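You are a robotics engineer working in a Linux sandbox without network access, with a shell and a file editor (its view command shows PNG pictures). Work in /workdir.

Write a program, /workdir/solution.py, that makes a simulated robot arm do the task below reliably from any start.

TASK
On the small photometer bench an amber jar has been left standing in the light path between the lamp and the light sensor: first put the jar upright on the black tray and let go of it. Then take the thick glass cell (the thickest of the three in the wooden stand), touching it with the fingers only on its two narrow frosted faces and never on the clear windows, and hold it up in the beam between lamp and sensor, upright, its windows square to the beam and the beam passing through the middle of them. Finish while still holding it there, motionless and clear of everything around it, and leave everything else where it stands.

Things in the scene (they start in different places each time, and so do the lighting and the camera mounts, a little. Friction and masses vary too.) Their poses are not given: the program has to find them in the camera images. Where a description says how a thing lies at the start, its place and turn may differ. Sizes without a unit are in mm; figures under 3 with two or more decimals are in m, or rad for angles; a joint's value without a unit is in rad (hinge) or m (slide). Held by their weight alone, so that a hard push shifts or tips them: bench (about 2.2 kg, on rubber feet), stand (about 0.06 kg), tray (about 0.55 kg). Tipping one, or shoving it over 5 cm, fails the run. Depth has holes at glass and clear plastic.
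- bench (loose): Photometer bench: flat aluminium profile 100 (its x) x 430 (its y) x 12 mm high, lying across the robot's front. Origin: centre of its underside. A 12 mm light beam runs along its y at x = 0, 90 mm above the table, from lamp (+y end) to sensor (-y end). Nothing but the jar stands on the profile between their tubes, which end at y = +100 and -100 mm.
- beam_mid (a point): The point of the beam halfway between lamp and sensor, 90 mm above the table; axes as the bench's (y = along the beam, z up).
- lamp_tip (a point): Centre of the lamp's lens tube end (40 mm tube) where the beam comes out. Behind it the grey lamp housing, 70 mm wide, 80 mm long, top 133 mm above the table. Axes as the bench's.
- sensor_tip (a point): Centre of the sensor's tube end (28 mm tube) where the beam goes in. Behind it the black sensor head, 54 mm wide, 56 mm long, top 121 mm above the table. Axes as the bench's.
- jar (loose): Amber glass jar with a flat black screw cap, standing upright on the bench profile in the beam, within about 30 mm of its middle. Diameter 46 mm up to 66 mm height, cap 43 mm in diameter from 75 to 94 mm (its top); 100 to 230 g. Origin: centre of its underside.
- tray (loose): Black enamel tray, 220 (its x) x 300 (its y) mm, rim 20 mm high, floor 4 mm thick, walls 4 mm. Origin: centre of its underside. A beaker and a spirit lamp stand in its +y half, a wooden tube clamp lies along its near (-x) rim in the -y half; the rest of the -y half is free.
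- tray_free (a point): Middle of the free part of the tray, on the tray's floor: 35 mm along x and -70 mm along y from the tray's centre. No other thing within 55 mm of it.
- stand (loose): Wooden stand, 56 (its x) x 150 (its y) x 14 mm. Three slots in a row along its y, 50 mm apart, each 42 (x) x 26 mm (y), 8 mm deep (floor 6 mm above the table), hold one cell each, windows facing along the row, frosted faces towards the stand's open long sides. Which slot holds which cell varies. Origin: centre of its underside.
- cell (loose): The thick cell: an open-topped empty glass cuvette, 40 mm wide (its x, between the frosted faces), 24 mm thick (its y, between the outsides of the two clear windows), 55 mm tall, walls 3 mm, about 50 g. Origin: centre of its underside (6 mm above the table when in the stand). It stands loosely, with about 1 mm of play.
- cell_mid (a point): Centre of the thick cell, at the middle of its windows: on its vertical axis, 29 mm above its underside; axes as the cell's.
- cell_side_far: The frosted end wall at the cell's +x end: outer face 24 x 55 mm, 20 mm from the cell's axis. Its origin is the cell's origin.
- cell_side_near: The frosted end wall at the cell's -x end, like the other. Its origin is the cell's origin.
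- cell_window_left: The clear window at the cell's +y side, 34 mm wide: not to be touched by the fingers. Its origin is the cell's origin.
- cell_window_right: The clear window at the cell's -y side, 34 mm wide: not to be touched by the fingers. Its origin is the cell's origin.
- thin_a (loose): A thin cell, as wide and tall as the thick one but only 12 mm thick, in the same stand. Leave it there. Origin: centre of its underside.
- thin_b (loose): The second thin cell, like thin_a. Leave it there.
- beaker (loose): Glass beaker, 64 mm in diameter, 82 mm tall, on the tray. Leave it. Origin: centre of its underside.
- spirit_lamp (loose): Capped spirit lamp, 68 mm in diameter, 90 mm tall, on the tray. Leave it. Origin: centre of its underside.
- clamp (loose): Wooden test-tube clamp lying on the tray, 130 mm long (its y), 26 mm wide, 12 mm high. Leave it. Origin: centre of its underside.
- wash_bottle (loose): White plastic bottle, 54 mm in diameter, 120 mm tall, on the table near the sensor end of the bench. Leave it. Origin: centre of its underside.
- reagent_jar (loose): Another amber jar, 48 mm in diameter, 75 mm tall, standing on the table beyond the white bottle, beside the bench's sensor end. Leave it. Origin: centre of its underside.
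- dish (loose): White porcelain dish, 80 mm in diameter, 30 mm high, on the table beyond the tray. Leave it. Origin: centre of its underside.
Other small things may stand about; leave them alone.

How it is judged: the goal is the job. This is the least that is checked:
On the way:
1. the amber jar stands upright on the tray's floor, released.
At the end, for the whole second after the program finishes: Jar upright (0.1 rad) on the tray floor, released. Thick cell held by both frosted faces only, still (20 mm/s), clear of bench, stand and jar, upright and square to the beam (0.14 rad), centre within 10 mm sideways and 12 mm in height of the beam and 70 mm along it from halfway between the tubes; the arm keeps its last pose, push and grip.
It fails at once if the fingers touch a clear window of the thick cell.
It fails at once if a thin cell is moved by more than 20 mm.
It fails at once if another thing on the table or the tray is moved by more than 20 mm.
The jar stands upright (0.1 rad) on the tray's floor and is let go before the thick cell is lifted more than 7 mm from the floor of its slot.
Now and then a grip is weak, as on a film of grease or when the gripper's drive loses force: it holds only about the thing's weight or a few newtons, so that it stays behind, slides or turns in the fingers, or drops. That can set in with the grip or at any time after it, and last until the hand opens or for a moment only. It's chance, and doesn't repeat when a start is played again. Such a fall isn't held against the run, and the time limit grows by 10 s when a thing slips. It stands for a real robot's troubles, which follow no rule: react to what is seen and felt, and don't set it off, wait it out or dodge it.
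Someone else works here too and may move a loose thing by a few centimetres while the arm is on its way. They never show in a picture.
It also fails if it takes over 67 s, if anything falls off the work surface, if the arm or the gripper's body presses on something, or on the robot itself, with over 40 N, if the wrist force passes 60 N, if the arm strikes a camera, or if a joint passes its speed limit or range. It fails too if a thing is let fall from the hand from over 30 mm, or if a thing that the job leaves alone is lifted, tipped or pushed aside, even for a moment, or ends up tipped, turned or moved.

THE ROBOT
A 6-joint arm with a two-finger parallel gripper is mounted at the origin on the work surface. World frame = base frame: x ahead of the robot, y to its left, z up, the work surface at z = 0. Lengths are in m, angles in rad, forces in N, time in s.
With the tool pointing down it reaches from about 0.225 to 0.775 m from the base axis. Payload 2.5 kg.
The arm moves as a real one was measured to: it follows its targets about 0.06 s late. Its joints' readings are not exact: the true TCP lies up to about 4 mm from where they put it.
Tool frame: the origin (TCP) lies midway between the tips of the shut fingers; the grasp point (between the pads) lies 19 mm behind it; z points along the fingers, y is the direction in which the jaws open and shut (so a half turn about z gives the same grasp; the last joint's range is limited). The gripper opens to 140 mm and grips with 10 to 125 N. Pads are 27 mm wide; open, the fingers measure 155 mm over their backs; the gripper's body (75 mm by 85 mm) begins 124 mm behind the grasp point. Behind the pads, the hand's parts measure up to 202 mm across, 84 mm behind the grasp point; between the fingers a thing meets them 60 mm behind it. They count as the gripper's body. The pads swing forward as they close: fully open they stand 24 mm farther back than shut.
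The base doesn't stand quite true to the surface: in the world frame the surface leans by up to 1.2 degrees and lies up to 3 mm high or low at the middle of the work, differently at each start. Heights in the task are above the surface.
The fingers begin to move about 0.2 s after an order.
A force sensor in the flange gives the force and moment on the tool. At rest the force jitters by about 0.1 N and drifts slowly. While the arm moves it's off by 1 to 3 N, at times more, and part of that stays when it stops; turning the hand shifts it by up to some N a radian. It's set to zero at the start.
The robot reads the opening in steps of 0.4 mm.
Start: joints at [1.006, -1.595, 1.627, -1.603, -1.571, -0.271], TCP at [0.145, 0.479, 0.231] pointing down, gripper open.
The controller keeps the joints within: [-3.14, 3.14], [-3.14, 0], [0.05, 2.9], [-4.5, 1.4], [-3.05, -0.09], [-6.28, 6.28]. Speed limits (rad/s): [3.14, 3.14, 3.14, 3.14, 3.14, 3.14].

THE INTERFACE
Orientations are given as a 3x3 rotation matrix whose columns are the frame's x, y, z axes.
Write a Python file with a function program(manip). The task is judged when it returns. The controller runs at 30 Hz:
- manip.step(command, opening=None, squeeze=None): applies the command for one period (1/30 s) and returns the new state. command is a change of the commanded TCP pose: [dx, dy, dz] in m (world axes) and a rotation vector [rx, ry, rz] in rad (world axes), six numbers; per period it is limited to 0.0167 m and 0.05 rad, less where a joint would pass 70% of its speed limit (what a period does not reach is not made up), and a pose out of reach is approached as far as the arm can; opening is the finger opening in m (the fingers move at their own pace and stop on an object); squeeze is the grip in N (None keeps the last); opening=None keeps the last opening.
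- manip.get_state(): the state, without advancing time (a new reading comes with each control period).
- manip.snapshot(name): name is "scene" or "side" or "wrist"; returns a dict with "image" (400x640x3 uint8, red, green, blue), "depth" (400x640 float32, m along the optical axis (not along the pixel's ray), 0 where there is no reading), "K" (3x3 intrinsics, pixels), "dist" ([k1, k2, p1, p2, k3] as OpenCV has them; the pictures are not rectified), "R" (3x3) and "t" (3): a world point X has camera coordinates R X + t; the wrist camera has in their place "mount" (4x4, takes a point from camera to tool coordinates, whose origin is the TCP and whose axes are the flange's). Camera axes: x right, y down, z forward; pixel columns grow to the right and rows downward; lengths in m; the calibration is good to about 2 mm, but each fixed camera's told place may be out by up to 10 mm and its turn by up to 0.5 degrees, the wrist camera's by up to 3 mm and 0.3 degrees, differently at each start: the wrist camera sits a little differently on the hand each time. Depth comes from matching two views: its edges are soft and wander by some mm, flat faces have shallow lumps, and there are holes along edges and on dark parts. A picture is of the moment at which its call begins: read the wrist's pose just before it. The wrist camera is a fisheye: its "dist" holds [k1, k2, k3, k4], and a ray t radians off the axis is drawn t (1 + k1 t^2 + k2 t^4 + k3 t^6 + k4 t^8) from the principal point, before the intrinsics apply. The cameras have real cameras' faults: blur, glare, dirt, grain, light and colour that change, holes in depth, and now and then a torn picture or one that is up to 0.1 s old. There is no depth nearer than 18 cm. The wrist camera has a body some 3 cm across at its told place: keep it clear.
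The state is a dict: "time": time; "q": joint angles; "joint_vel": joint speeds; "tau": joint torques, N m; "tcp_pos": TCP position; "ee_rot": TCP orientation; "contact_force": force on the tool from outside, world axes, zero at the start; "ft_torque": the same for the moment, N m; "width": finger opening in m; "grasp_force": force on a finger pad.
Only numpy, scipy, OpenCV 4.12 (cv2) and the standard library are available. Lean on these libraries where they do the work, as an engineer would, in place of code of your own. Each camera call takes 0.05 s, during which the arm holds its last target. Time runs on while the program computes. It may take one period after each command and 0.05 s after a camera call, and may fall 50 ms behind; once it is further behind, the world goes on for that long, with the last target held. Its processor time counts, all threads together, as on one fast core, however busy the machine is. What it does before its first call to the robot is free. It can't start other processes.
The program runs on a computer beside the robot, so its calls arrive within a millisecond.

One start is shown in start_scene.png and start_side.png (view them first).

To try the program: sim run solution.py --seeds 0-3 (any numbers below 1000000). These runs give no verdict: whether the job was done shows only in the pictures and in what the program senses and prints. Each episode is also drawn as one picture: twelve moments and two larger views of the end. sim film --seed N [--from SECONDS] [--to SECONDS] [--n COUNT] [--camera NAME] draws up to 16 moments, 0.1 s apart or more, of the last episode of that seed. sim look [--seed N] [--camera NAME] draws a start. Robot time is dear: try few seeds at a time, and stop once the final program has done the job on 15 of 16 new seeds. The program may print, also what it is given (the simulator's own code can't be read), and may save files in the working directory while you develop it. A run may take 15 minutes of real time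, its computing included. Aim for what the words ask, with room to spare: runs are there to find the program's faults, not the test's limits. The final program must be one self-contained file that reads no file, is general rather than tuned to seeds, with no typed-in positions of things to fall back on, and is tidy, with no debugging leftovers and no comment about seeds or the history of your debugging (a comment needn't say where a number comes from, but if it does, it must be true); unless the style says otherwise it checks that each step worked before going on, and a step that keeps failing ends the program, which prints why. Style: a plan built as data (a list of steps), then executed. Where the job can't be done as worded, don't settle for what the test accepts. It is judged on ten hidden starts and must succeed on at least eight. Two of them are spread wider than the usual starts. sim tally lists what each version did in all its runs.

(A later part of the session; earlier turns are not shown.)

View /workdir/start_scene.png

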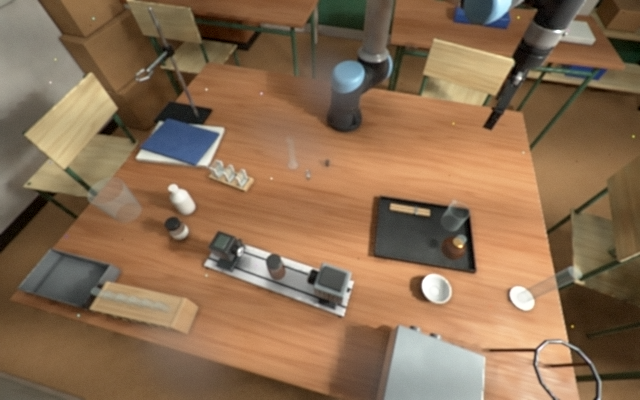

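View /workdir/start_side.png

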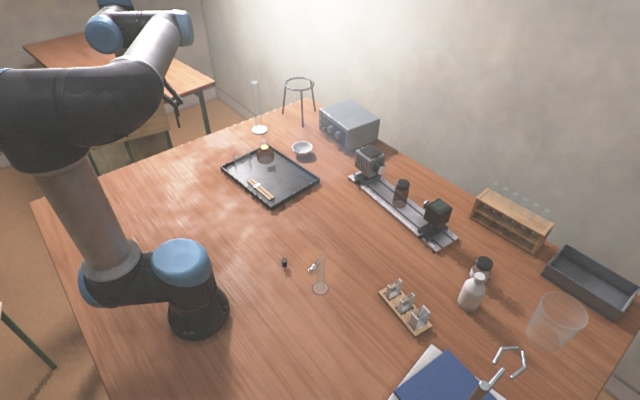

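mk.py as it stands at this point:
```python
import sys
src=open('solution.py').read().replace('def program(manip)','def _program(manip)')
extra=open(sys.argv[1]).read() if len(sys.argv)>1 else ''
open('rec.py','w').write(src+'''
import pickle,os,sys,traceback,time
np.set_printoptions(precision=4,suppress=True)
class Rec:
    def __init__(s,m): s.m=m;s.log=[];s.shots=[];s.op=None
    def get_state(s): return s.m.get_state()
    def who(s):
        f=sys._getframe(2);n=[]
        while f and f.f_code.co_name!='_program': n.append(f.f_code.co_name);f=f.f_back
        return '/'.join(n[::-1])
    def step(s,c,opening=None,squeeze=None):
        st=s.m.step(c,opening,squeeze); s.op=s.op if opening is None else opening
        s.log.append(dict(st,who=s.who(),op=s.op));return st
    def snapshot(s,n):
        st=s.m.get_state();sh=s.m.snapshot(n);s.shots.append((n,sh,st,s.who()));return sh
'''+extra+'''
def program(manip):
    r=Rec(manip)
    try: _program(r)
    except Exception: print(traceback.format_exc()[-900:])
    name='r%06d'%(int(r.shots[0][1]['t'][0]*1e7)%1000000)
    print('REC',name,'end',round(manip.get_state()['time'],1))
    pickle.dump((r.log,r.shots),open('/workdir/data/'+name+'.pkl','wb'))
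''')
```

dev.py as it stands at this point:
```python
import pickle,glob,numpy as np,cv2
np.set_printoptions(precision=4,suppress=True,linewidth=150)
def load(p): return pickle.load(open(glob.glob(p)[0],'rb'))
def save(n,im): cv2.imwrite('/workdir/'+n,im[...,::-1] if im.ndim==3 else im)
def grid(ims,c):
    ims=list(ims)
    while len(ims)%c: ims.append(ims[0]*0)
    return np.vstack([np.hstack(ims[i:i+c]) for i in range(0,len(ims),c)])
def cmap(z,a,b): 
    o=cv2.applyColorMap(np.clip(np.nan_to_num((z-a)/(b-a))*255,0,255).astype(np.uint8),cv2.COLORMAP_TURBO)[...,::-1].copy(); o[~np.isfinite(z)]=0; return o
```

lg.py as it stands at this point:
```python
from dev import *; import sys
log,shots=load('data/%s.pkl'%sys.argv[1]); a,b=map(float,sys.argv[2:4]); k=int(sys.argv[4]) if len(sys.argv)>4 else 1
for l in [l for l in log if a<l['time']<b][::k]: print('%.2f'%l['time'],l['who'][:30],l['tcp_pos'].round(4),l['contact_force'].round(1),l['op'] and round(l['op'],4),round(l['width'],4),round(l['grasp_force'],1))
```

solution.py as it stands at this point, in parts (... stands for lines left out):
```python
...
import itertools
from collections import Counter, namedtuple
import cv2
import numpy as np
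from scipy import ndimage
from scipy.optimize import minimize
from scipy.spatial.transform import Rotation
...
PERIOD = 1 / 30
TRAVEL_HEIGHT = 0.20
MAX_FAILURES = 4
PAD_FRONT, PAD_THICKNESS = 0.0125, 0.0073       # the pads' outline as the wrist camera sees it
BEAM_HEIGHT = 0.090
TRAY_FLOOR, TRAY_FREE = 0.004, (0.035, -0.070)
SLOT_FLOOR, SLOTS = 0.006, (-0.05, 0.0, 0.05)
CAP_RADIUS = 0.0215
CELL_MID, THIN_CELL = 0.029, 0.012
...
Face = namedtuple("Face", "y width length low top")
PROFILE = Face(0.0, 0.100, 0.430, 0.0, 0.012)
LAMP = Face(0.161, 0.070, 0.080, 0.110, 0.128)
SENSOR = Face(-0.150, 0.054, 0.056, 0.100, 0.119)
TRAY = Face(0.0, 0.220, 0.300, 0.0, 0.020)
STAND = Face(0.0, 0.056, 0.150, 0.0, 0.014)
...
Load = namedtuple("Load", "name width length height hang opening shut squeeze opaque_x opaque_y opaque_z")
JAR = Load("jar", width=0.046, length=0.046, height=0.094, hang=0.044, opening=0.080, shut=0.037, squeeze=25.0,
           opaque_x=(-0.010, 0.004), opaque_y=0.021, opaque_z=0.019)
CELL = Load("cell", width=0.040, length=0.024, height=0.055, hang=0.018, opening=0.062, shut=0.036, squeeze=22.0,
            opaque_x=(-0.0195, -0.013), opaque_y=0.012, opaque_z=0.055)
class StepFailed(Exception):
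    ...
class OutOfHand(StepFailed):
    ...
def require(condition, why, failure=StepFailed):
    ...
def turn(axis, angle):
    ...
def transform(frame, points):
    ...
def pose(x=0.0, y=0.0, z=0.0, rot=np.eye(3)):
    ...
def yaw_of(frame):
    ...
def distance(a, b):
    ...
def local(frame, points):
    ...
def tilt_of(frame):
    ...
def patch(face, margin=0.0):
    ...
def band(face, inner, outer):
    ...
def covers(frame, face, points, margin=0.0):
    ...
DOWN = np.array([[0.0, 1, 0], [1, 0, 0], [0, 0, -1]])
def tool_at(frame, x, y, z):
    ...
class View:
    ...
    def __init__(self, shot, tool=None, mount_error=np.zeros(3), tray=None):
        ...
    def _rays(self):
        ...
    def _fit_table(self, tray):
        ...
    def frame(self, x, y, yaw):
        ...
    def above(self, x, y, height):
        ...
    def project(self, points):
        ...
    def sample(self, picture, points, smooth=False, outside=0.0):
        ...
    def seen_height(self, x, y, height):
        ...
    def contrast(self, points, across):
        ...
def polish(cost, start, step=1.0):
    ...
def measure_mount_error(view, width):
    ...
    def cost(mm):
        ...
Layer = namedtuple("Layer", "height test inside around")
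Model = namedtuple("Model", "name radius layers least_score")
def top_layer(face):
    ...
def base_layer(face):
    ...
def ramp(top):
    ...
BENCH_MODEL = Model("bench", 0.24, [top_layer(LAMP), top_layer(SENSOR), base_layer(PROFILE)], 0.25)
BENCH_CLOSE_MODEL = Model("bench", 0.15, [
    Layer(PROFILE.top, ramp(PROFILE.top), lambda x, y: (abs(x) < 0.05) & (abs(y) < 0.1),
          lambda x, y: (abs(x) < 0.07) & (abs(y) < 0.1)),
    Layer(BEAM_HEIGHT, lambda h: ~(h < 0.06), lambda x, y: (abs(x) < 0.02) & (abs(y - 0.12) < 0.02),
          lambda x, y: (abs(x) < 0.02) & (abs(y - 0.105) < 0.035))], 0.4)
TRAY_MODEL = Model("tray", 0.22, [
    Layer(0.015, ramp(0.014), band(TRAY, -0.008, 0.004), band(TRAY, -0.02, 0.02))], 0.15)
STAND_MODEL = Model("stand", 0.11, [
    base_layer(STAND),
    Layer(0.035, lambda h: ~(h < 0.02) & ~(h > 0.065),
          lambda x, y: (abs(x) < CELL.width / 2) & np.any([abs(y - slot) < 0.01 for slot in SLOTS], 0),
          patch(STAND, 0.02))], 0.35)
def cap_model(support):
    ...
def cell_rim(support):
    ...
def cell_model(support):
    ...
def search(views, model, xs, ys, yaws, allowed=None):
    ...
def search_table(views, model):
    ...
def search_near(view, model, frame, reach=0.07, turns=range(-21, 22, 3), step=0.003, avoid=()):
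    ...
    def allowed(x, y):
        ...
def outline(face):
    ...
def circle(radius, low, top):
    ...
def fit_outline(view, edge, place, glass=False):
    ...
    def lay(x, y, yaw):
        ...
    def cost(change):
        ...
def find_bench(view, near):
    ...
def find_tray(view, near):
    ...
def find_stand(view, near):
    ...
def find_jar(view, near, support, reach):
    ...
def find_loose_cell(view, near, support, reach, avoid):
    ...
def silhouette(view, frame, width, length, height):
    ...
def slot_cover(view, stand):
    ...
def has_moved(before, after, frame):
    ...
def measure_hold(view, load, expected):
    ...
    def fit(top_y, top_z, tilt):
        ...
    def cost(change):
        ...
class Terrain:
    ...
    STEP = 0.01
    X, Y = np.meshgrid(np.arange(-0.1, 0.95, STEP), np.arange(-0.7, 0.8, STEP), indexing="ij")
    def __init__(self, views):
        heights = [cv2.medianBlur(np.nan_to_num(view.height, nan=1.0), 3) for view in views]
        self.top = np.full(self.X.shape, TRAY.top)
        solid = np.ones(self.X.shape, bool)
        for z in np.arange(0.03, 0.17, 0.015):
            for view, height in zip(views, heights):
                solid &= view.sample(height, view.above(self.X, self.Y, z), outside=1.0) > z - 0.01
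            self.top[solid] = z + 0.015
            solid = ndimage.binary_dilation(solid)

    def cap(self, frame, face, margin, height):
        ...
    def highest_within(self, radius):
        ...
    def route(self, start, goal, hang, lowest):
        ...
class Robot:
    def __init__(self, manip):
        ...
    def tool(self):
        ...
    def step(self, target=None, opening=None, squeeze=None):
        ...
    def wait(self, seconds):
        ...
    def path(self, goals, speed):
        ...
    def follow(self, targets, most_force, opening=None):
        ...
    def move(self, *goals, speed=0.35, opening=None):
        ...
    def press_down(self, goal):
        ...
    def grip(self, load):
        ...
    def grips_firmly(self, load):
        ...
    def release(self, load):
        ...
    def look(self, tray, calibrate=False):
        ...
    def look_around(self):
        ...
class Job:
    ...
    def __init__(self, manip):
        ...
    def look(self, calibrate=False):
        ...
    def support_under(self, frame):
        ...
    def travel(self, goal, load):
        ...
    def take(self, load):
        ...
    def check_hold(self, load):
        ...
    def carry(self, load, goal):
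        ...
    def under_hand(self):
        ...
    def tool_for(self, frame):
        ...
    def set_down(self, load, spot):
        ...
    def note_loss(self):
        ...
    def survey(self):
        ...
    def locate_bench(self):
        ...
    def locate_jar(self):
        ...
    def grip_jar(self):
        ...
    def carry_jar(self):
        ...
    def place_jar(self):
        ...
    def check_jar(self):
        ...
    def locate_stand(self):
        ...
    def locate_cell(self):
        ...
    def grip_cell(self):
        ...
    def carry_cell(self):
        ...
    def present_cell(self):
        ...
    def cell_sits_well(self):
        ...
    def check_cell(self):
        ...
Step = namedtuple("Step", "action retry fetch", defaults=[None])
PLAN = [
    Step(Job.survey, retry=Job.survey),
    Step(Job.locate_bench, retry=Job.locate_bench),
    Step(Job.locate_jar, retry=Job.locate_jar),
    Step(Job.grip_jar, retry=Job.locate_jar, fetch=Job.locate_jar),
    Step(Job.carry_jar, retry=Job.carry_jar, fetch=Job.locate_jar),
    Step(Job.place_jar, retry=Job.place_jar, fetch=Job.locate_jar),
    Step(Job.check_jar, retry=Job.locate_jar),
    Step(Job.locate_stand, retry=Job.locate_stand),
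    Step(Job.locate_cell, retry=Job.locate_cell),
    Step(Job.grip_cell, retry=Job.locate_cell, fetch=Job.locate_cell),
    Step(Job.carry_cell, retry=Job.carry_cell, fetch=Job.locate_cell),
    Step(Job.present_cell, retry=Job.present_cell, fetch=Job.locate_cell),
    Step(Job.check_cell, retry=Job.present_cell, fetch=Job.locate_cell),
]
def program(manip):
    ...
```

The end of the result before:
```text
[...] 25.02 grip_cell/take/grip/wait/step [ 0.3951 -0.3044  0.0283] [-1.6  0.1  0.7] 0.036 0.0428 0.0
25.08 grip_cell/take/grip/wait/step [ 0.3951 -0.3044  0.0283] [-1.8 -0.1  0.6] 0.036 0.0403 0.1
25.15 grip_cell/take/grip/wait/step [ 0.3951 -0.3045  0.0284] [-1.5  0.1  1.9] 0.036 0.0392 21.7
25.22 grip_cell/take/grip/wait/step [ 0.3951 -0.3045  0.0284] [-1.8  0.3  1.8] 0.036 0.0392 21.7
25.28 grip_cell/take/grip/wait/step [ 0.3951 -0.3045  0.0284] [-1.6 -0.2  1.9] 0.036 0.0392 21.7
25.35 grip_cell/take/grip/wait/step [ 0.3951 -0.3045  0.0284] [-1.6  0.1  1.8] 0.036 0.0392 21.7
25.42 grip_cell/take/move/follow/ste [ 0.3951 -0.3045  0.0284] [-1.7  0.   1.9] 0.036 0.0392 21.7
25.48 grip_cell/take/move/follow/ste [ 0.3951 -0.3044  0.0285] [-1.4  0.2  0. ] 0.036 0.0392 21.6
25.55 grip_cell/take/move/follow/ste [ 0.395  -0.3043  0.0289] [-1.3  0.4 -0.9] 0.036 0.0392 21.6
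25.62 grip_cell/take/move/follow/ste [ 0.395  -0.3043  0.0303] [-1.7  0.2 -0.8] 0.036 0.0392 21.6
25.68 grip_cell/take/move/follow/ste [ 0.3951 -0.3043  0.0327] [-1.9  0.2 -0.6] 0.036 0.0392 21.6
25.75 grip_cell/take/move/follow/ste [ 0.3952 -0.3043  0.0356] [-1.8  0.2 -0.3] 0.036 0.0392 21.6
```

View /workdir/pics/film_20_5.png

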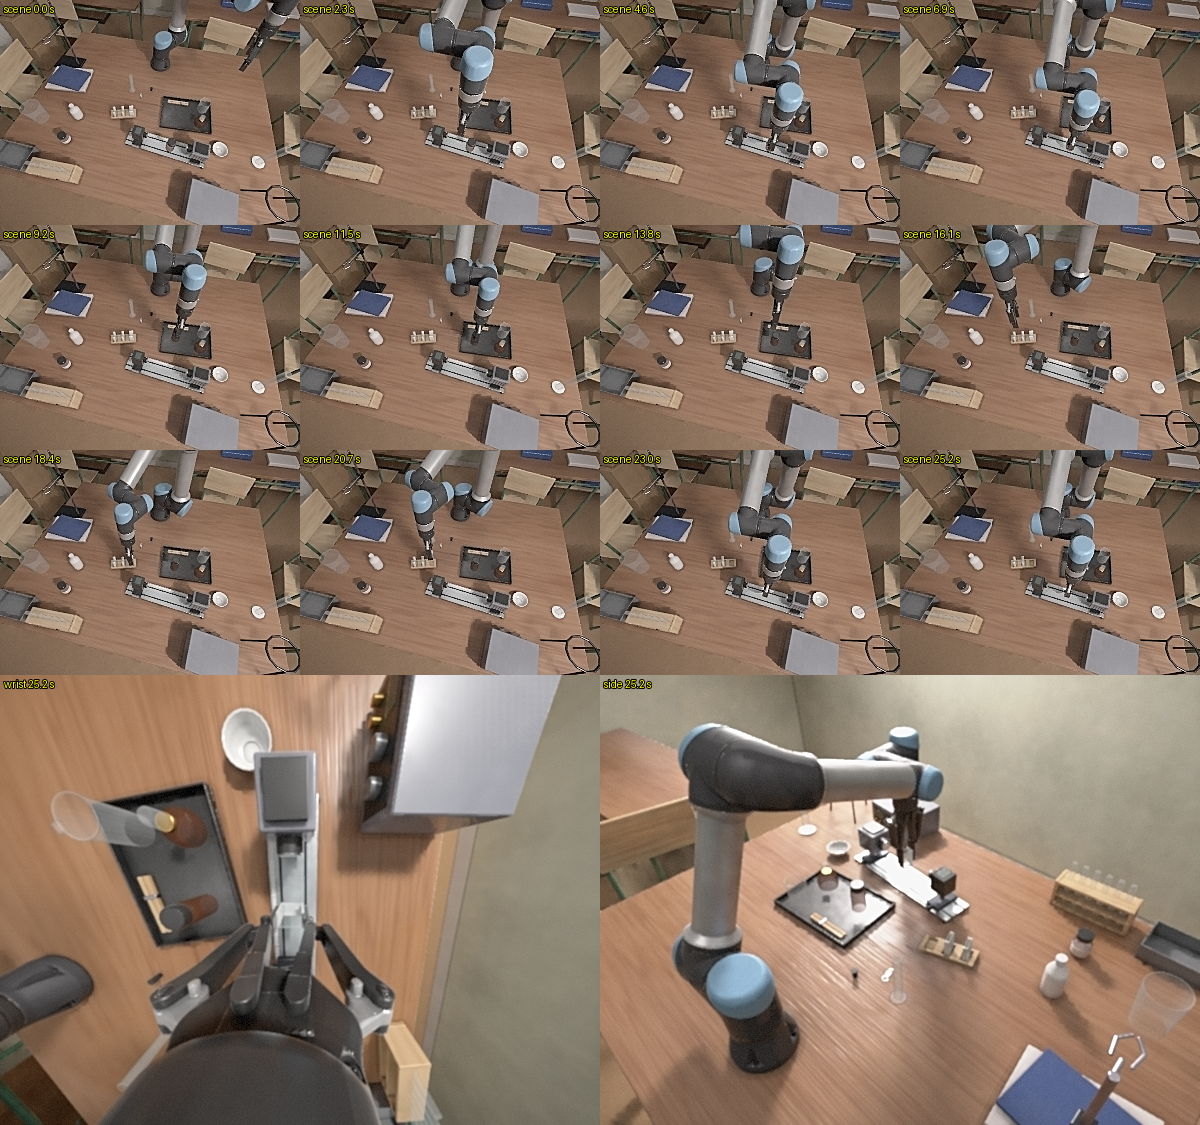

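```bash
cd /workdir; cat > x_drop.py <<'E'
_st=Rec.step
def step(s,c,opening=None,squeeze=None):
    if not hasattr(s,'cnt'):
        s.cnt=Counter(); rng=np.random.default_rng(int(s.shots[0][1]['t'][0]*1e7)%100000); s.left=0
        s.plan={k:(int(rng.integers(LO,HI)),int(rng.choice(DUR))) for k in KEYS}; print('FAULTS',s.plan)
    who=s.who(); key=who.split('/')[0]; s.cnt[key]+=1
    if key in s.plan and s.cnt[key]==s.plan[key][0]:
        s.left=s.plan[key][1]+1; s.w=s.log[-1]['width']; print('INJECT',key,round(s.log[-1]['time'],2),s.log[-1]['tcp_pos'])
    if opening is not None: s.want=opening
    if s.left:
        s.left-=1; opening=s.w+GAP[key[-3:]] if s.left else s.want
    st=s.m.step(c,opening,squeeze); s.log.append(dict(st,who=who,op=opening)); return st
Rec.step=step
GAP={'jar':.0035,'ell':.0015}
E
(cat x_drop.py; echo "LO,HI,DUR,KEYS=20,80,[9],['carry_jar','carry_cell']") > x1.py; python3 mk.py x1.py; sim run rec.py --seeds 8-11 > out.txt; grep -v -E "^ +(mount|fit|tray|stand|bench|cover) " out.txt
```

```text
seed 8: stopped at 41.69 s: the program stopped with an error, or used up its computing time (41.69 s, 0.46 s of it while the program computed)
  peaks (forces smoothed over 0.04 s; joint_speed as a share of its limit): {'wrist_N': 9.15, 'joint_speed': 0.3}
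  printed:
    Traceback (most recent call last):
      File "/workdir/rec.py", line 887, in program
        pickle.dump((r.log,r.shots),open('/workdir/data/'+name+'.pkl','wb'))
        ~~~~~~~~~~~^^^^^^^^^^^^^^^^^^^^^^^^^^^^^^^^^^^^^^^^^^^^^^^^^^^^^^^^^
    OSError: [Errno 27] File too large
    0.0 survey
    0.0 locate_bench
    FAULTS {'carry_jar': (71, 9), 'carry_cell': (46, 9)}
    3.0 locate_jar
        jar's cap 0.91 [0.656 0.134 0.108]
    3.3 grip_jar
        jar's cap 0.95 [0.655 0.137 0.108]
        hold 239 1.05 edge 20.0 [-1.49  0.4  -0.01]
        hold 218 1.05 edge 20.0 [-1.37  0.06 -0.02]
    7.2 carry_jar
        hold 218 1.05 edge 20.0 [-1.59  0.11 -0.01]
        route [119. 119. 119. 119. 119. 119. 119. 119.] [0.54 0.14 0.12]
    INJECT carry_jar 9.62 [0.4605 0.1472 0.1146]
    9.7 place_jar
        hold 205 1.05 edge 23.5 [ -0.92 -12.82  -0.01]
    10.2 s, place_jar: the jar has slipped out of the fingers
    10.2 locate_jar
        jar's cap 0.89 [ 0.452  0.143 -0.071]
    11.7 grip_jar
        jar's cap 0.92 [ 0.453  0.143 -0.071]
        hold 239 1.05 edge 20.0 [-1.13  0.15 -0.02]
        hold 215 1.06 edge 21.0 [-1.13 -0.3  -0.01]
    15.6 carry_jar
        hold 219 1.04 edge 21.0 [-1.28 -0.12 -0.01]
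        route [119. 119.] [0.46 0.15 0.12]
    17.2 place_jar
        hold 219 1.06 edge 21.0 [-1.25 -0.19 -0.01]
        hold 219 1.06 edge 21.0 [-1.15 -0.17 -0.01]
        touch [ 0.2974  0.0747 -0.8513]
    20.4 check_jar
        jar's cap 0.91 [ 0.459  0.153 -0.035]
        cap slope [0.0055 0.0178] 0.0978786 [ 0.0348 -0.0692 -0.    ]
    21.5 locate_stand
    23.6 locate_cell
    23.8 grip_cell
        moved px 0
        hold 146 0.39 edge 12.5 [ 1.46 -0.28 -0.01]
        hold 212 0.44 edge 12.5 [ 1.58  0.46 -0.01]
    27.5 carry_cell
        hold 127 0.66 edge 12.5 [ 1.56  0.13 -0.01]
        route [ 94.  94.  94.  93.  80.  80.  80.  80.  80.  80.  80.  80.  80.  80.
      87. 102. 116. 120. 120. 120. 120. 120.] [ 0.47 -0.11  0.08]
    INJECT carry_cell 29.11 [ 0.377  -0.329   0.0964]
    29.6 s, carry_cell: the cell has slipped out of the fingers
    29.6 locate_cell
        thick cell 0.44 [ 0.35  -0.278 -0.314]
        thick cell 0.46 [ 0.349 -0.281 -0.314]
    32.2 grip_cell
        moved px 0
        hold 187 0.48 edge 11.5 [ 1.75  0.19 -0.02]
        hold 182 0.48 edge 11.5 [ 1.48  0.21 -0.02]
    35.9 carry_cell
        hold 132 0.66 edge 13.5 [0.84 0.57 0.02]
        route [ 80.  80.  80.  80.  80.  80.  80.  80.  80.  80.  80.  93. 108. 120.
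     120. 120. 120. 120.] [ 0.51 -0.07  0.08]
    40.2 present_cell
        hold 239 0.72 edge 13.5 [0.83 0.34 0.02]
        hold 130 0.68 edge 12.5 [0.98 0.23 0.  ]
    41.4 check_cell
        hold 232 0.73 edge 12.5 [ 1.38  0.38 -0.01]
        final [-0.471  3.44  89.936  0.026]
    Done: the jar is on the tray and the thick cell is held in the beam.
    REC r766815 end 41.7
seed 9: ran (13.47 s, 0.43 s of it while the program computed)
  peaks (forces smoothed over 0.04 s; joint_speed as a share of its limit): {'wrist_N': 3.39, 'joint_speed': 0.33}
  printed:
    0.0 survey
    0.0 locate_bench
    FAULTS {'carry_jar': (64, 9), 'carry_cell': (33, 9)}
    3.0 locate_jar
        jar's cap 0.88 [0.592 0.038 0.119]
    3.2 grip_jar
        jar's cap 0.92 [0.592 0.039 0.119]
        hold 239 1.04 edge 20.5 [-1.74 -0.03 -0.01]
        hold 222 1.06 edge 20.5 [-1.52 -0.42 -0.01]
    7.1 carry_jar
        hold 221 1.07 edge 20.5 [-1.93 -0.45 -0.01]
        route [119. 119. 119. 119. 119. 119. 119. 119. 119. 119. 119. 119. 119. 119.] [0.46 0.17 0.12]
    INJECT carry_jar 9.33 [0.4625 0.1328 0.1183]
    9.9 s, carry_jar: the jar has slipped out of the fingers
    9.9 locate_jar
        jar's cap 0.1 [0.55  0.21  0.097]
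    11.4 s, locate_jar: the jar's cap is not to be seen
    11.4 locate_jar
        jar's cap 0.12 [0.56  0.22  0.097]
    11.6 s, locate_jar: the jar's cap is not to be seen
    11.6 locate_jar
        jar's cap 0.12 [0.56  0.216 0.097]
    11.9 s, locate_jar: the jar's cap is not to be seen
    11.9 locate_jar
        jar's cap 0.12 [0.56  0.214 0.097]
    12.1 s, locate_jar: the jar's cap is not to be seen
    Giving up: locate_jar keeps failing.
    REC r584240 end 12.2
seed 10: ran (17.38 s, 0.43 s of it while the program computed)
  peaks (forces smoothed over 0.04 s; joint_speed as a share of its limit): {'wrist_N': 2.95, 'joint_speed': 0.29}
  printed:
    0.0 survey
    0.0 locate_bench
    FAULTS {'carry_jar': (35, 9), 'carry_cell': (40, 9)}
    3.2 locate_jar
        jar's cap 0.92 [ 0.681 -0.098 -0.109]
    3.5 grip_jar
        jar's cap 0.93 [ 0.68  -0.097 -0.109]
        hold 239 1.07 edge 20.5 [-1.54  0.35 -0.01]
    6.6 s, grip_jar: the grip on the jar is weak
    6.6 locate_jar
        jar's cap 0.91 [ 0.68  -0.098 -0.109]
    8.3 grip_jar
        jar's cap 0.91 [ 0.68  -0.098 -0.109]
        hold 240 1.06 edge 20.5 [-1.49  0.39 -0.01]
        hold 218 1.07 edge 20.5 [-1.57  0.11 -0.01]
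    12.2 carry_jar
        hold 219 1.07 edge 20.5 [-1.55  0.1  -0.01]
        route [179. 173. 158. 144. 129. 119. 119. 119. 119. 119. 119. 119. 119.] [0.6  0.06 0.12]
    INJECT carry_jar 13.38 [ 0.6819 -0.0972  0.119 ]
    13.9 s, carry_jar: the jar has slipped out of the fingers
    13.9 locate_jar
        jar's cap 0.47 [ 0.698  0.049 -0.099]
    15.3 s, locate_jar: the jar's cap is not to be seen
    15.3 locate_jar
        jar's cap 0.34 [ 0.7    0.049 -0.099]
    15.5 s, locate_jar: the jar's cap is not to be seen
    15.5 locate_jar
        jar's cap 0.43 [ 0.7    0.049 -0.099]
    15.8 s, locate_jar: the jar's cap is not to be seen
    15.8 locate_jar
        jar's cap 0.39 [ 0.698  0.049 -0.099]
    16.0 s, locate_jar: the jar's cap is not to be seen
    Giving up: locate_jar keeps failing.
    REC r587826 end 16.1
seed 11: ran (13.61 s, 0.42 s of it while the program computed)
  peaks (forces smoothed over 0.04 s; joint_speed as a share of its limit): {'wrist_N': 3.67, 'joint_speed': 0.29}
  printed:
    0.0 survey
    0.0 locate_bench
    FAULTS {'carry_jar': (74, 9), 'carry_cell': (24, 9)}
    2.7 locate_jar
        jar's cap 0.9 [ 0.524  0.09  -0.159]
    3.0 grip_jar
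        jar's cap 0.92 [ 0.524  0.092 -0.159]
        hold 243 1.07 edge 20.5 [-1.27  1.07 -0.01]
        hold 223 1.06 edge 20.5 [-1.26  0.79 -0.01]
    6.9 carry_jar
        hold 224 1.07 edge 20.5 [-1.25  0.78 -0.01]
        route [119. 119. 119. 119. 119. 119. 119. 119. 119. 119.] [0.44 0.2  0.12]
    INJECT carry_jar 9.43 [0.3978 0.2727 0.1158]
    9.8 place_jar
        hold 0 0.13 edge -5.0 [-1.26  0.77 -0.28]
    10.0 s, place_jar: the jar has slipped out of the fingers
    10.0 locate_jar
        jar's cap 0.0 [0.404 0.273 0.   ]
    11.5 s, locate_jar: the jar's cap is not to be seen
    11.5 locate_jar
        jar's cap 0.0 [0.276 0.269 0.   ]
    11.8 s, locate_jar: the jar's cap is not to be seen
    11.8 locate_jar
        jar's cap 0.0 [0.404 0.273 0.   ]
    12.0 s, locate_jar: the jar's cap is not to be seen
    12.0 locate_jar
        jar's cap 0.0 [0.404 0.273 0.   ]
    12.3 s, locate_jar: the jar's cap is not to be seen
    Giving up: locate_jar keeps failing.
    REC r777407 end 12.3
seed 8 drawn, picture: /workdir/pics/film_24_8.png
seed 9 drawn, picture: /workdir/pics/film_24_9.png
seed 10 drawn, picture: /workdir/pics/film_24_10.png
seed 11 drawn, picture: /workdir/pics/film_24_11.png
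4 run
```

```bash
cd /workdir; sim film --seed 9 --from 9.3 --to 10.9 --n 16 --camera side; sim film --seed 11 --from 9.4 --to 11 --n 16 --camera scene; cat > v9.py <<'E'
from dev import *; import sys
ims=[]
for n in sys.argv[1:]:
    log,shots=load('data/%s.pkl'%n)
    w=[s for s in shots if s[0]=='wrist']
    for nm,sh,st,who in (w[-4],w[-1]): ims.append(sh['image'])
    z=sh['depth'].copy();z[z==0]=np.nan; ims.append(cmap(z,.25,.5))
save('a.png',grid(ims,3))
E
python3 v9.py r584240 r587826 r777407
```

View /workdir/a.png

```text
picture: /workdir/pics/part_0_9.png
picture: /workdir/pics/part_1_11.png
```

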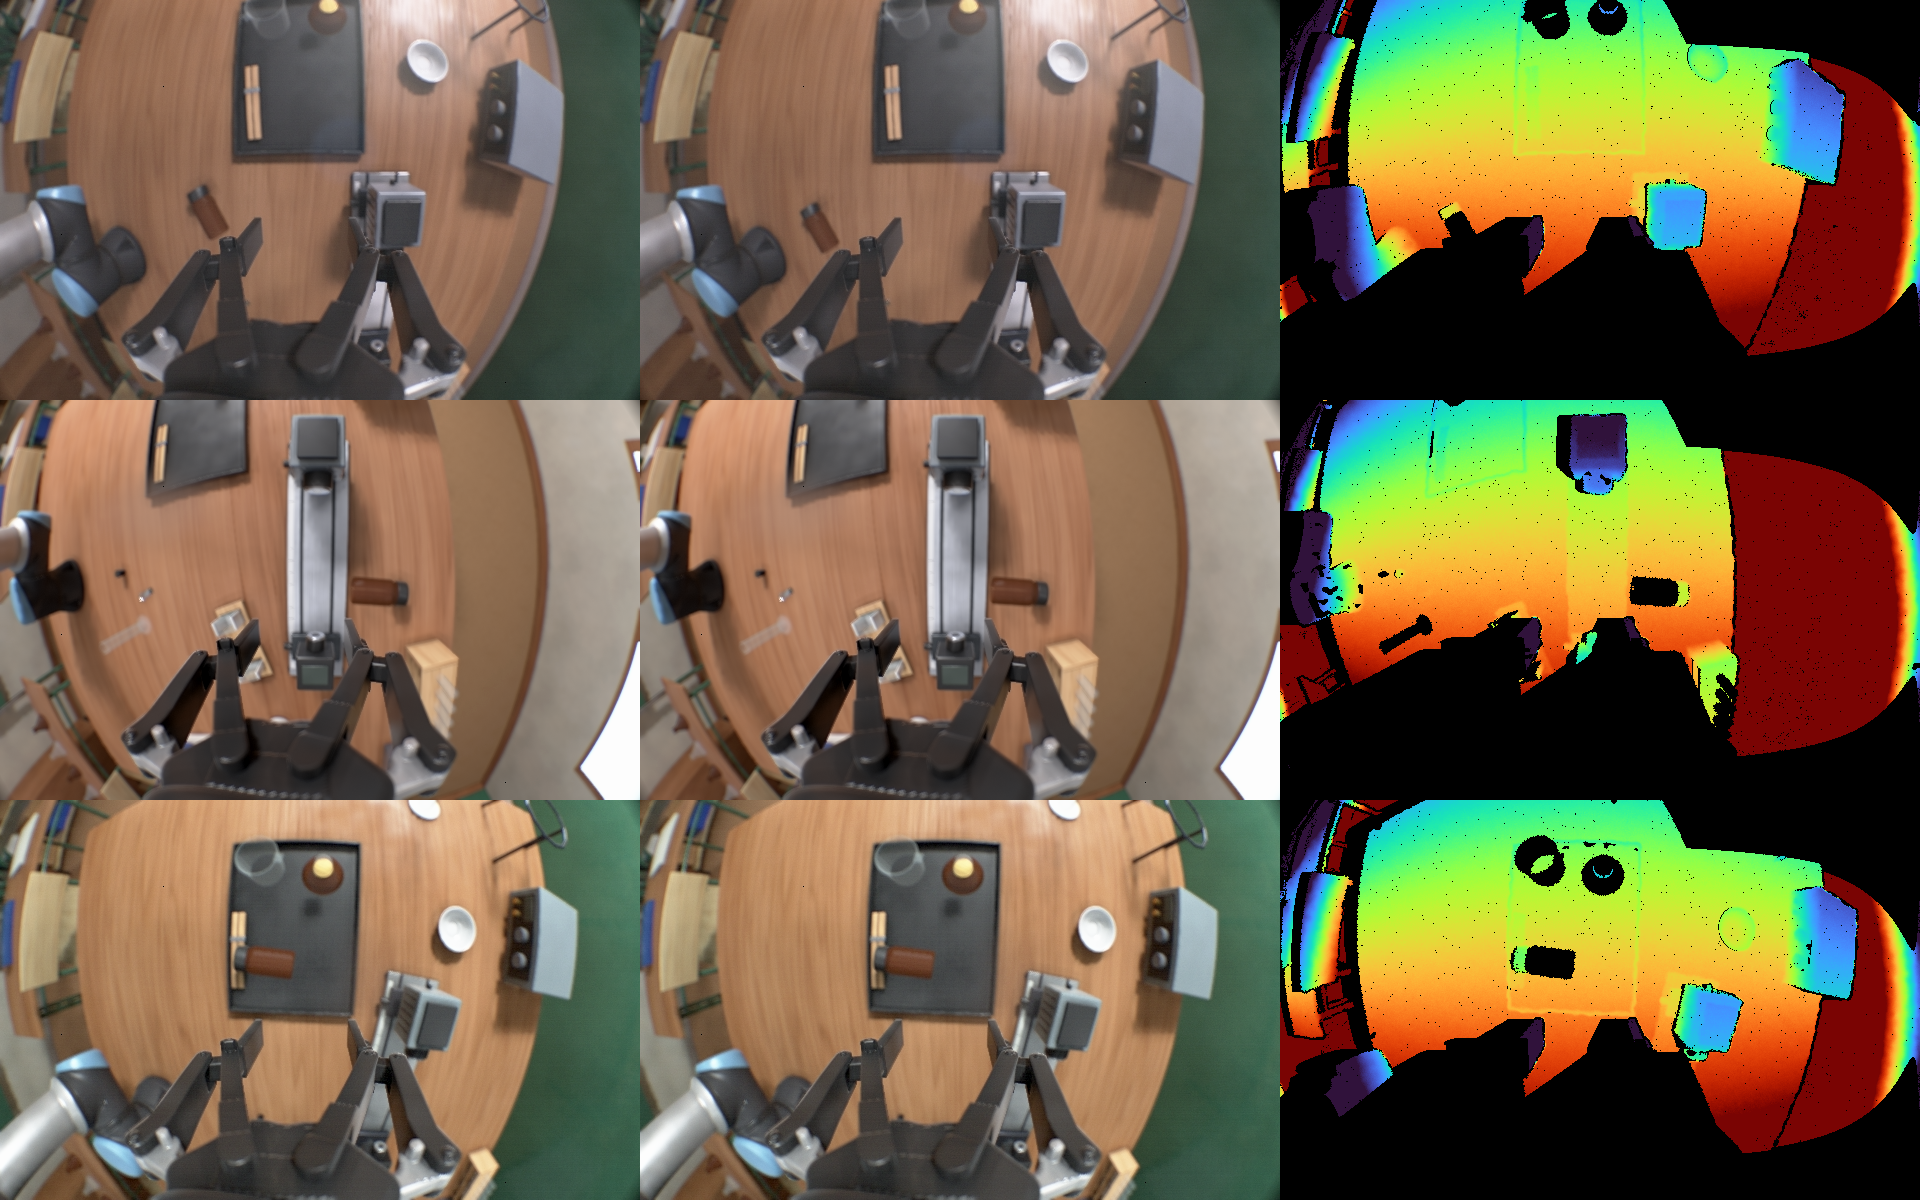

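```bash
cd /workdir; sim film --seed 10 --from 13.4 --to 14.5 --n 12 --camera wrist; python3 lg.py r587826 13.4 14; python3 lg.py r587826 6.1 6.8;python3 lg.py r584240 9.4 10
```

View /workdir/pics/part_2_10.png

```text
picture: /workdir/pics/part_2_10.png
13.42 carry_jar/carry/move/follow/st [ 0.6817 -0.0972  0.121 ] [-0.2 -0.5 -3.4] 0.0481 0.0446 24.8
13.45 carry_jar/carry/move/follow/st [ 0.6816 -0.0972  0.124 ] [-0.  -0.9 -3.2] 0.0481 0.0446 24.8
13.48 carry_jar/carry/move/follow/st [ 0.6815 -0.0972  0.128 ] [ 0.3 -0.7 -3. ] 0.0481 0.0446 24.8
13.52 carry_jar/carry/move/follow/st [ 0.6814 -0.0972  0.1328] [-0.1 -0.3 -2. ] 0.0481 0.0446 24.8
13.55 carry_jar/carry/move/follow/st [ 0.6814 -0.0972  0.1383] [ 0.  -0.7 -2. ] 0.0481 0.0446 24.8
13.58 carry_jar/carry/move/follow/st [ 0.6813 -0.0971  0.1442] [-0.1 -1.5 -2.3] 0.0481 0.0446 24.8
13.62 carry_jar/carry/move/follow/st [ 0.6813 -0.0971  0.1502] [-0.8 -0.5 -0.1] 0.0481 0.0475 0.0
13.65 carry_jar/carry/move/follow/st [ 0.6812 -0.0968  0.1561] [-0.3 -1.3  0.1] 0.0481 0.0482 0.0
13.68 carry_jar/carry/move/follow/st [ 0.681  -0.0963  0.1615] [-0.5 -1.1  0.6] 0.0481 0.0482 0.0
13.72 carry_jar/carry/move/follow/st [ 0.6807 -0.0952  0.1661] [-0.  -1.6  1.5] 0.037 0.0482 0.0
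13.75 carry_jar/carry/move/follow/st [ 0.6802 -0.0932  0.1697] [ 0.2 -1.3  1.1] None 0.0482 0.0
13.78 carry_jar/carry/move/follow/st [ 0.6795 -0.0903  0.1721] [ 0.1 -2.4  1.7] None 0.0482 0.0
13.82 carry_jar/carry/move/follow/st [ 0.6784 -0.0866  0.1733] [ 0.  -2.6  1.5] None 0.0482 0.0
13.85 carry_jar/carry/move/follow/st [ 0.6772 -0.0821  0.1734] [ 0.4 -2.   0.7] None 0.0482 0.0
13.88 carry_jar/carry/move/follow/st [ 0.6756 -0.0771  0.1726] [ 0.5 -1.   0.6] None 0.0482 0.0
13.92 carry_jar/carry/move/follow/st [ 0.6737 -0.0718  0.1711] [ 0.  -1.1  0.8] None 0.0421 0.0
13.95 carry_jar/carry/move/follow/st [ 0.6716 -0.0666  0.1692] [-0.3 -0.4 -0. ] None 0.0374 0.0
13.98 locate_jar/travel/release/step [ 0.6695 -0.0618  0.1672] [-2.8  2.9 -0.9] 0.08 0.0371 0.0
6.13 grip_jar/take/grip/step [ 0.6811 -0.0977  0.0543] [-0.6 -0.7  0.5] 0.0427 0.0742 0.0
6.17 grip_jar/take/grip/step [ 0.6811 -0.0977  0.0543] [-0.5 -0.5  0.3] 0.0408 0.0659 0.0
6.20 grip_jar/take/grip/step [ 0.6811 -0.0977  0.0542] [-0.9 -0.6  0.4] 0.0389 0.0576 0.0
6.23 grip_jar/take/grip/step [ 0.6811 -0.0977  0.0542] [-1.  -0.6  0.4] 0.037 0.05 0.0
6.27 grip_jar/take/grip/wait/step [ 0.6811 -0.0977  0.0542] [-0.6 -0.6  0.5] None 0.0468 0.2
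6.30 grip_jar/take/grip/wait/step [ 0.6812 -0.0977  0.0544] [-0.7 -0.5  1.4] None 0.0454 14.7
6.33 grip_jar/take/grip/wait/step [ 0.6812 -0.0977  0.0545] [-0.9 -0.6  2.1] None 0.0446 24.7
6.37 grip_jar/take/grip/wait/step [ 0.6812 -0.0977  0.0545] [-0.9 -0.4  2.5] None 0.0446 24.7
6.40 grip_jar/take/grip/wait/step [ 0.6812 -0.0977  0.0545] [-0.7 -0.1  2.5] None 0.0446 24.7
6.43 grip_jar/take/grip/wait/step [ 0.6812 -0.0977  0.0545] [-0.8 -0.7  2.7] None 0.0446 24.7
6.47 grip_jar/take/grip/wait/step [ 0.6812 -0.0977  0.0545] [-0.8 -0.4  2.2] None 0.0446 24.7
6.50 grip_jar/take/grip/wait/step [ 0.6812 -0.0977  0.0545] [-0.6 -0.7  2.7] None 0.0446 24.7
6.53 grip_jar/take/grip/wait/step [ 0.6812 -0.0977  0.0545] [-0.3 -0.6  0. ] None 0.045 18.2
6.57 grip_jar/take/grip/wait/step [ 0.6811 -0.0977  0.0544] [-0.3 -0.5  1.2] None 0.0454 11.8
6.60 grip_jar/take/grip/wait/step [ 0.6811 -0.0977  0.0544] [-0.2 -0.7  1.7] None 0.0454 10.7
6.63 grip_jar/take/grip/wait/step [ 0.6811 -0.0977  0.0544] [-0.5 -1.1  1.6] None 0.0454 10.4
6.67 locate_jar/travel/release/step [ 0.6811 -0.0977  0.0543] [-0.5 -0.6  1.7] 0.08 0.0454 10.3
6.70 locate_jar/travel/release/wait [ 0.6811 -0.0977  0.0544] [-0.5 -0.5  1.8] None 0.0454 10.3
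6.73 locate_jar/travel/release/wait [ 0.6811 -0.0977  0.0543] [-0.8 -1.   1.6] None 0.0454 10.3
6.77 locate_jar/travel/release/wait [ 0.6811 -0.0977  0.0543] [-0.2 -0.8  1.7] None 0.0454 10.3
9.43 carry_jar/carry/move/follow/st [0.4593 0.1502 0.118 ] [-1.1  0.1 -2.1] 0.0478 0.0443 24.8
9.47 carry_jar/carry/move/follow/st [0.4587 0.1562 0.1179] [-0.1 -0.2 -2.5] 0.0478 0.0443 24.8
9.50 carry_jar/carry/move/follow/st [0.4583 0.1621 0.1179] [-0.6 -0.1 -2.1] 0.0478 0.0443 24.8
9.53 carry_jar/carry/move/follow/st [0.458  0.1681 0.1178] [-0.1  0.2 -1.3] 0.0478 0.0443 24.8
9.57 carry_jar/carry/move/follow/st [0.4578 0.1741 0.1178] [-0.2  0.3  0. ] 0.0478 0.0472 0.0
9.60 carry_jar/carry/move/follow/st [0.4576 0.1801 0.1178] [-0.5  0.7 -0.5] 0.0478 0.0479 0.0
9.63 carry_jar/carry/move/follow/st [0.4574 0.1861 0.1177] [-0.4  0.8 -0.5] 0.0478 0.0479 0.0
9.67 carry_jar/carry/move/follow/st [0.4572 0.1921 0.1177] [ 0.1  0.3 -0.7] 0.037 0.0479 0.0
9.70 carry_jar/carry/move/follow/st [0.4569 0.1981 0.1176] [ 0.2  0.6 -0.4] None 0.0479 0.0
9.73 carry_jar/carry/move/follow/st [0.4567 0.2041 0.1176] [0.  0.5 0.3] None 0.0479 0.0
9.77 carry_jar/carry/move/follow/st [0.4565 0.2101 0.1175] [-0.2  0.8 -0.2] None 0.0479 0.0
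9.80 carry_jar/carry/move/follow/st [0.4562 0.2161 0.1175] [ 0.4 -0.1 -0.2] None 0.0479 0.0
9.83 carry_jar/carry/move/follow/st [0.456  0.2221 0.1174] [-0.2  0.1 -0.4] None 0.0479 0.0
9.87 carry_jar/carry/move/follow/st [0.4557 0.2281 0.1174] [ 0.5 -0.3  0.3] None 0.0418 0.0
9.90 carry_jar/carry/move/follow/st [0.4555 0.2341 0.1173] [0.5 0.3 0.1] None 0.0374 0.0
9.93 locate_jar/travel/release/step [0.4553 0.2395 0.1173] [-0.7  5.1 -0.8] 0.08 0.0371 0.0
9.97 locate_jar/travel/release/wait [0.4552 0.2422 0.1173] [-0.2  3.6 -0.9] None 0.0371 0.0
```

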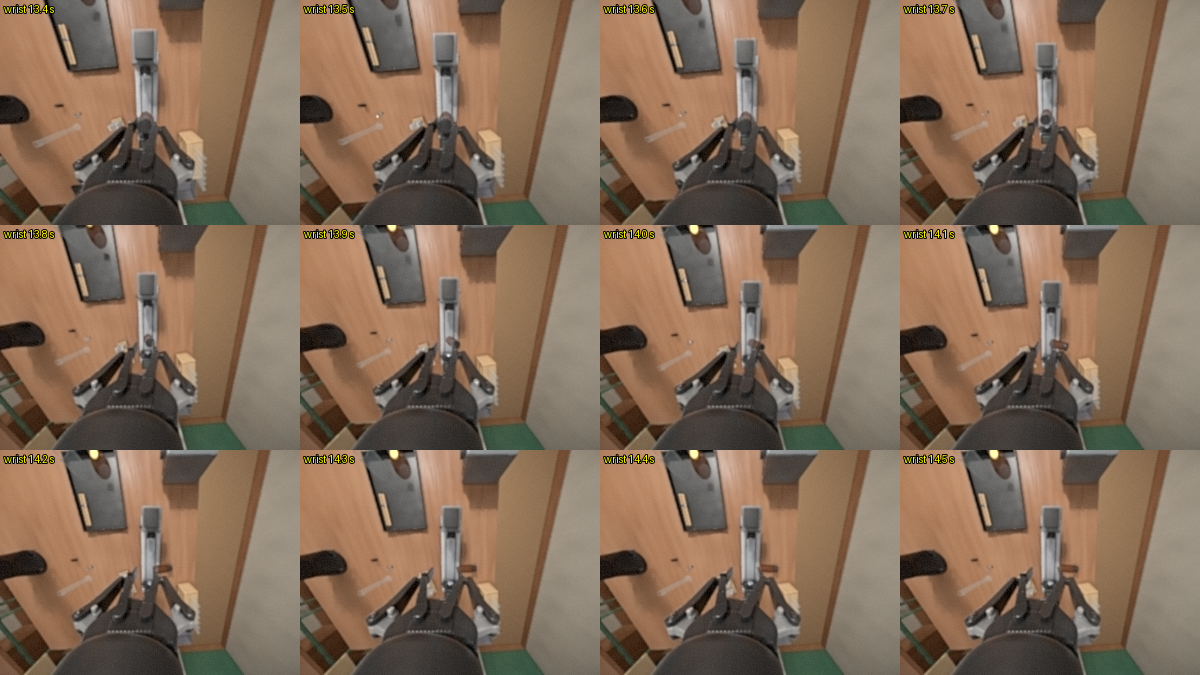

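```bash
cd /workdir; python3 - <<'E'
s=open('solution.py').read()
def rep(a,b):
    global s
    assert s.count(a)==1,(s.count(a),a); s=s.replace(a,b)
rep('''        heights = [cv2.medianBlur(np.nan_to_num(view.height, nan=1.0), 3) for view in views]
''','''        heights = [cv2.dilate(cv2.medianBlur(np.nan_to_num(view.height, nan=1.0), 5), np.ones((5, 5)))
                   for view in views]
''')
rep('''            solid = ndimage.binary_dilation(solid)
''','')
open('solution.py','w').write(s)
E
cat > v10.py <<'E'
from dev import *; import solution as S,sys
ims=[]
for n in sys.argv[1:]:
    log,shots=load('data/%s.pkl'%n);k=0
    for i,(nm,sh,st,who) in enumerate(shots):
        if nm=='scene' and i>0 and k<2:
            k+=1;w=shots[i-1];T=S.pose(*w[2]['tcp_pos'],w[2]['ee_rot'])
            t=S.Terrain([S.View(w[1],T),S.View(sh),S.View(shots[i+1][1])])
            ims.append(cv2.resize(cmap(t.top,0,.19),None,fx=4,fy=4,interpolation=0))
save('a.png',grid(ims,3))
E
python3 v10.py r587826 r349963 r831496 r644863 r400592
```

View /workdir/a.png

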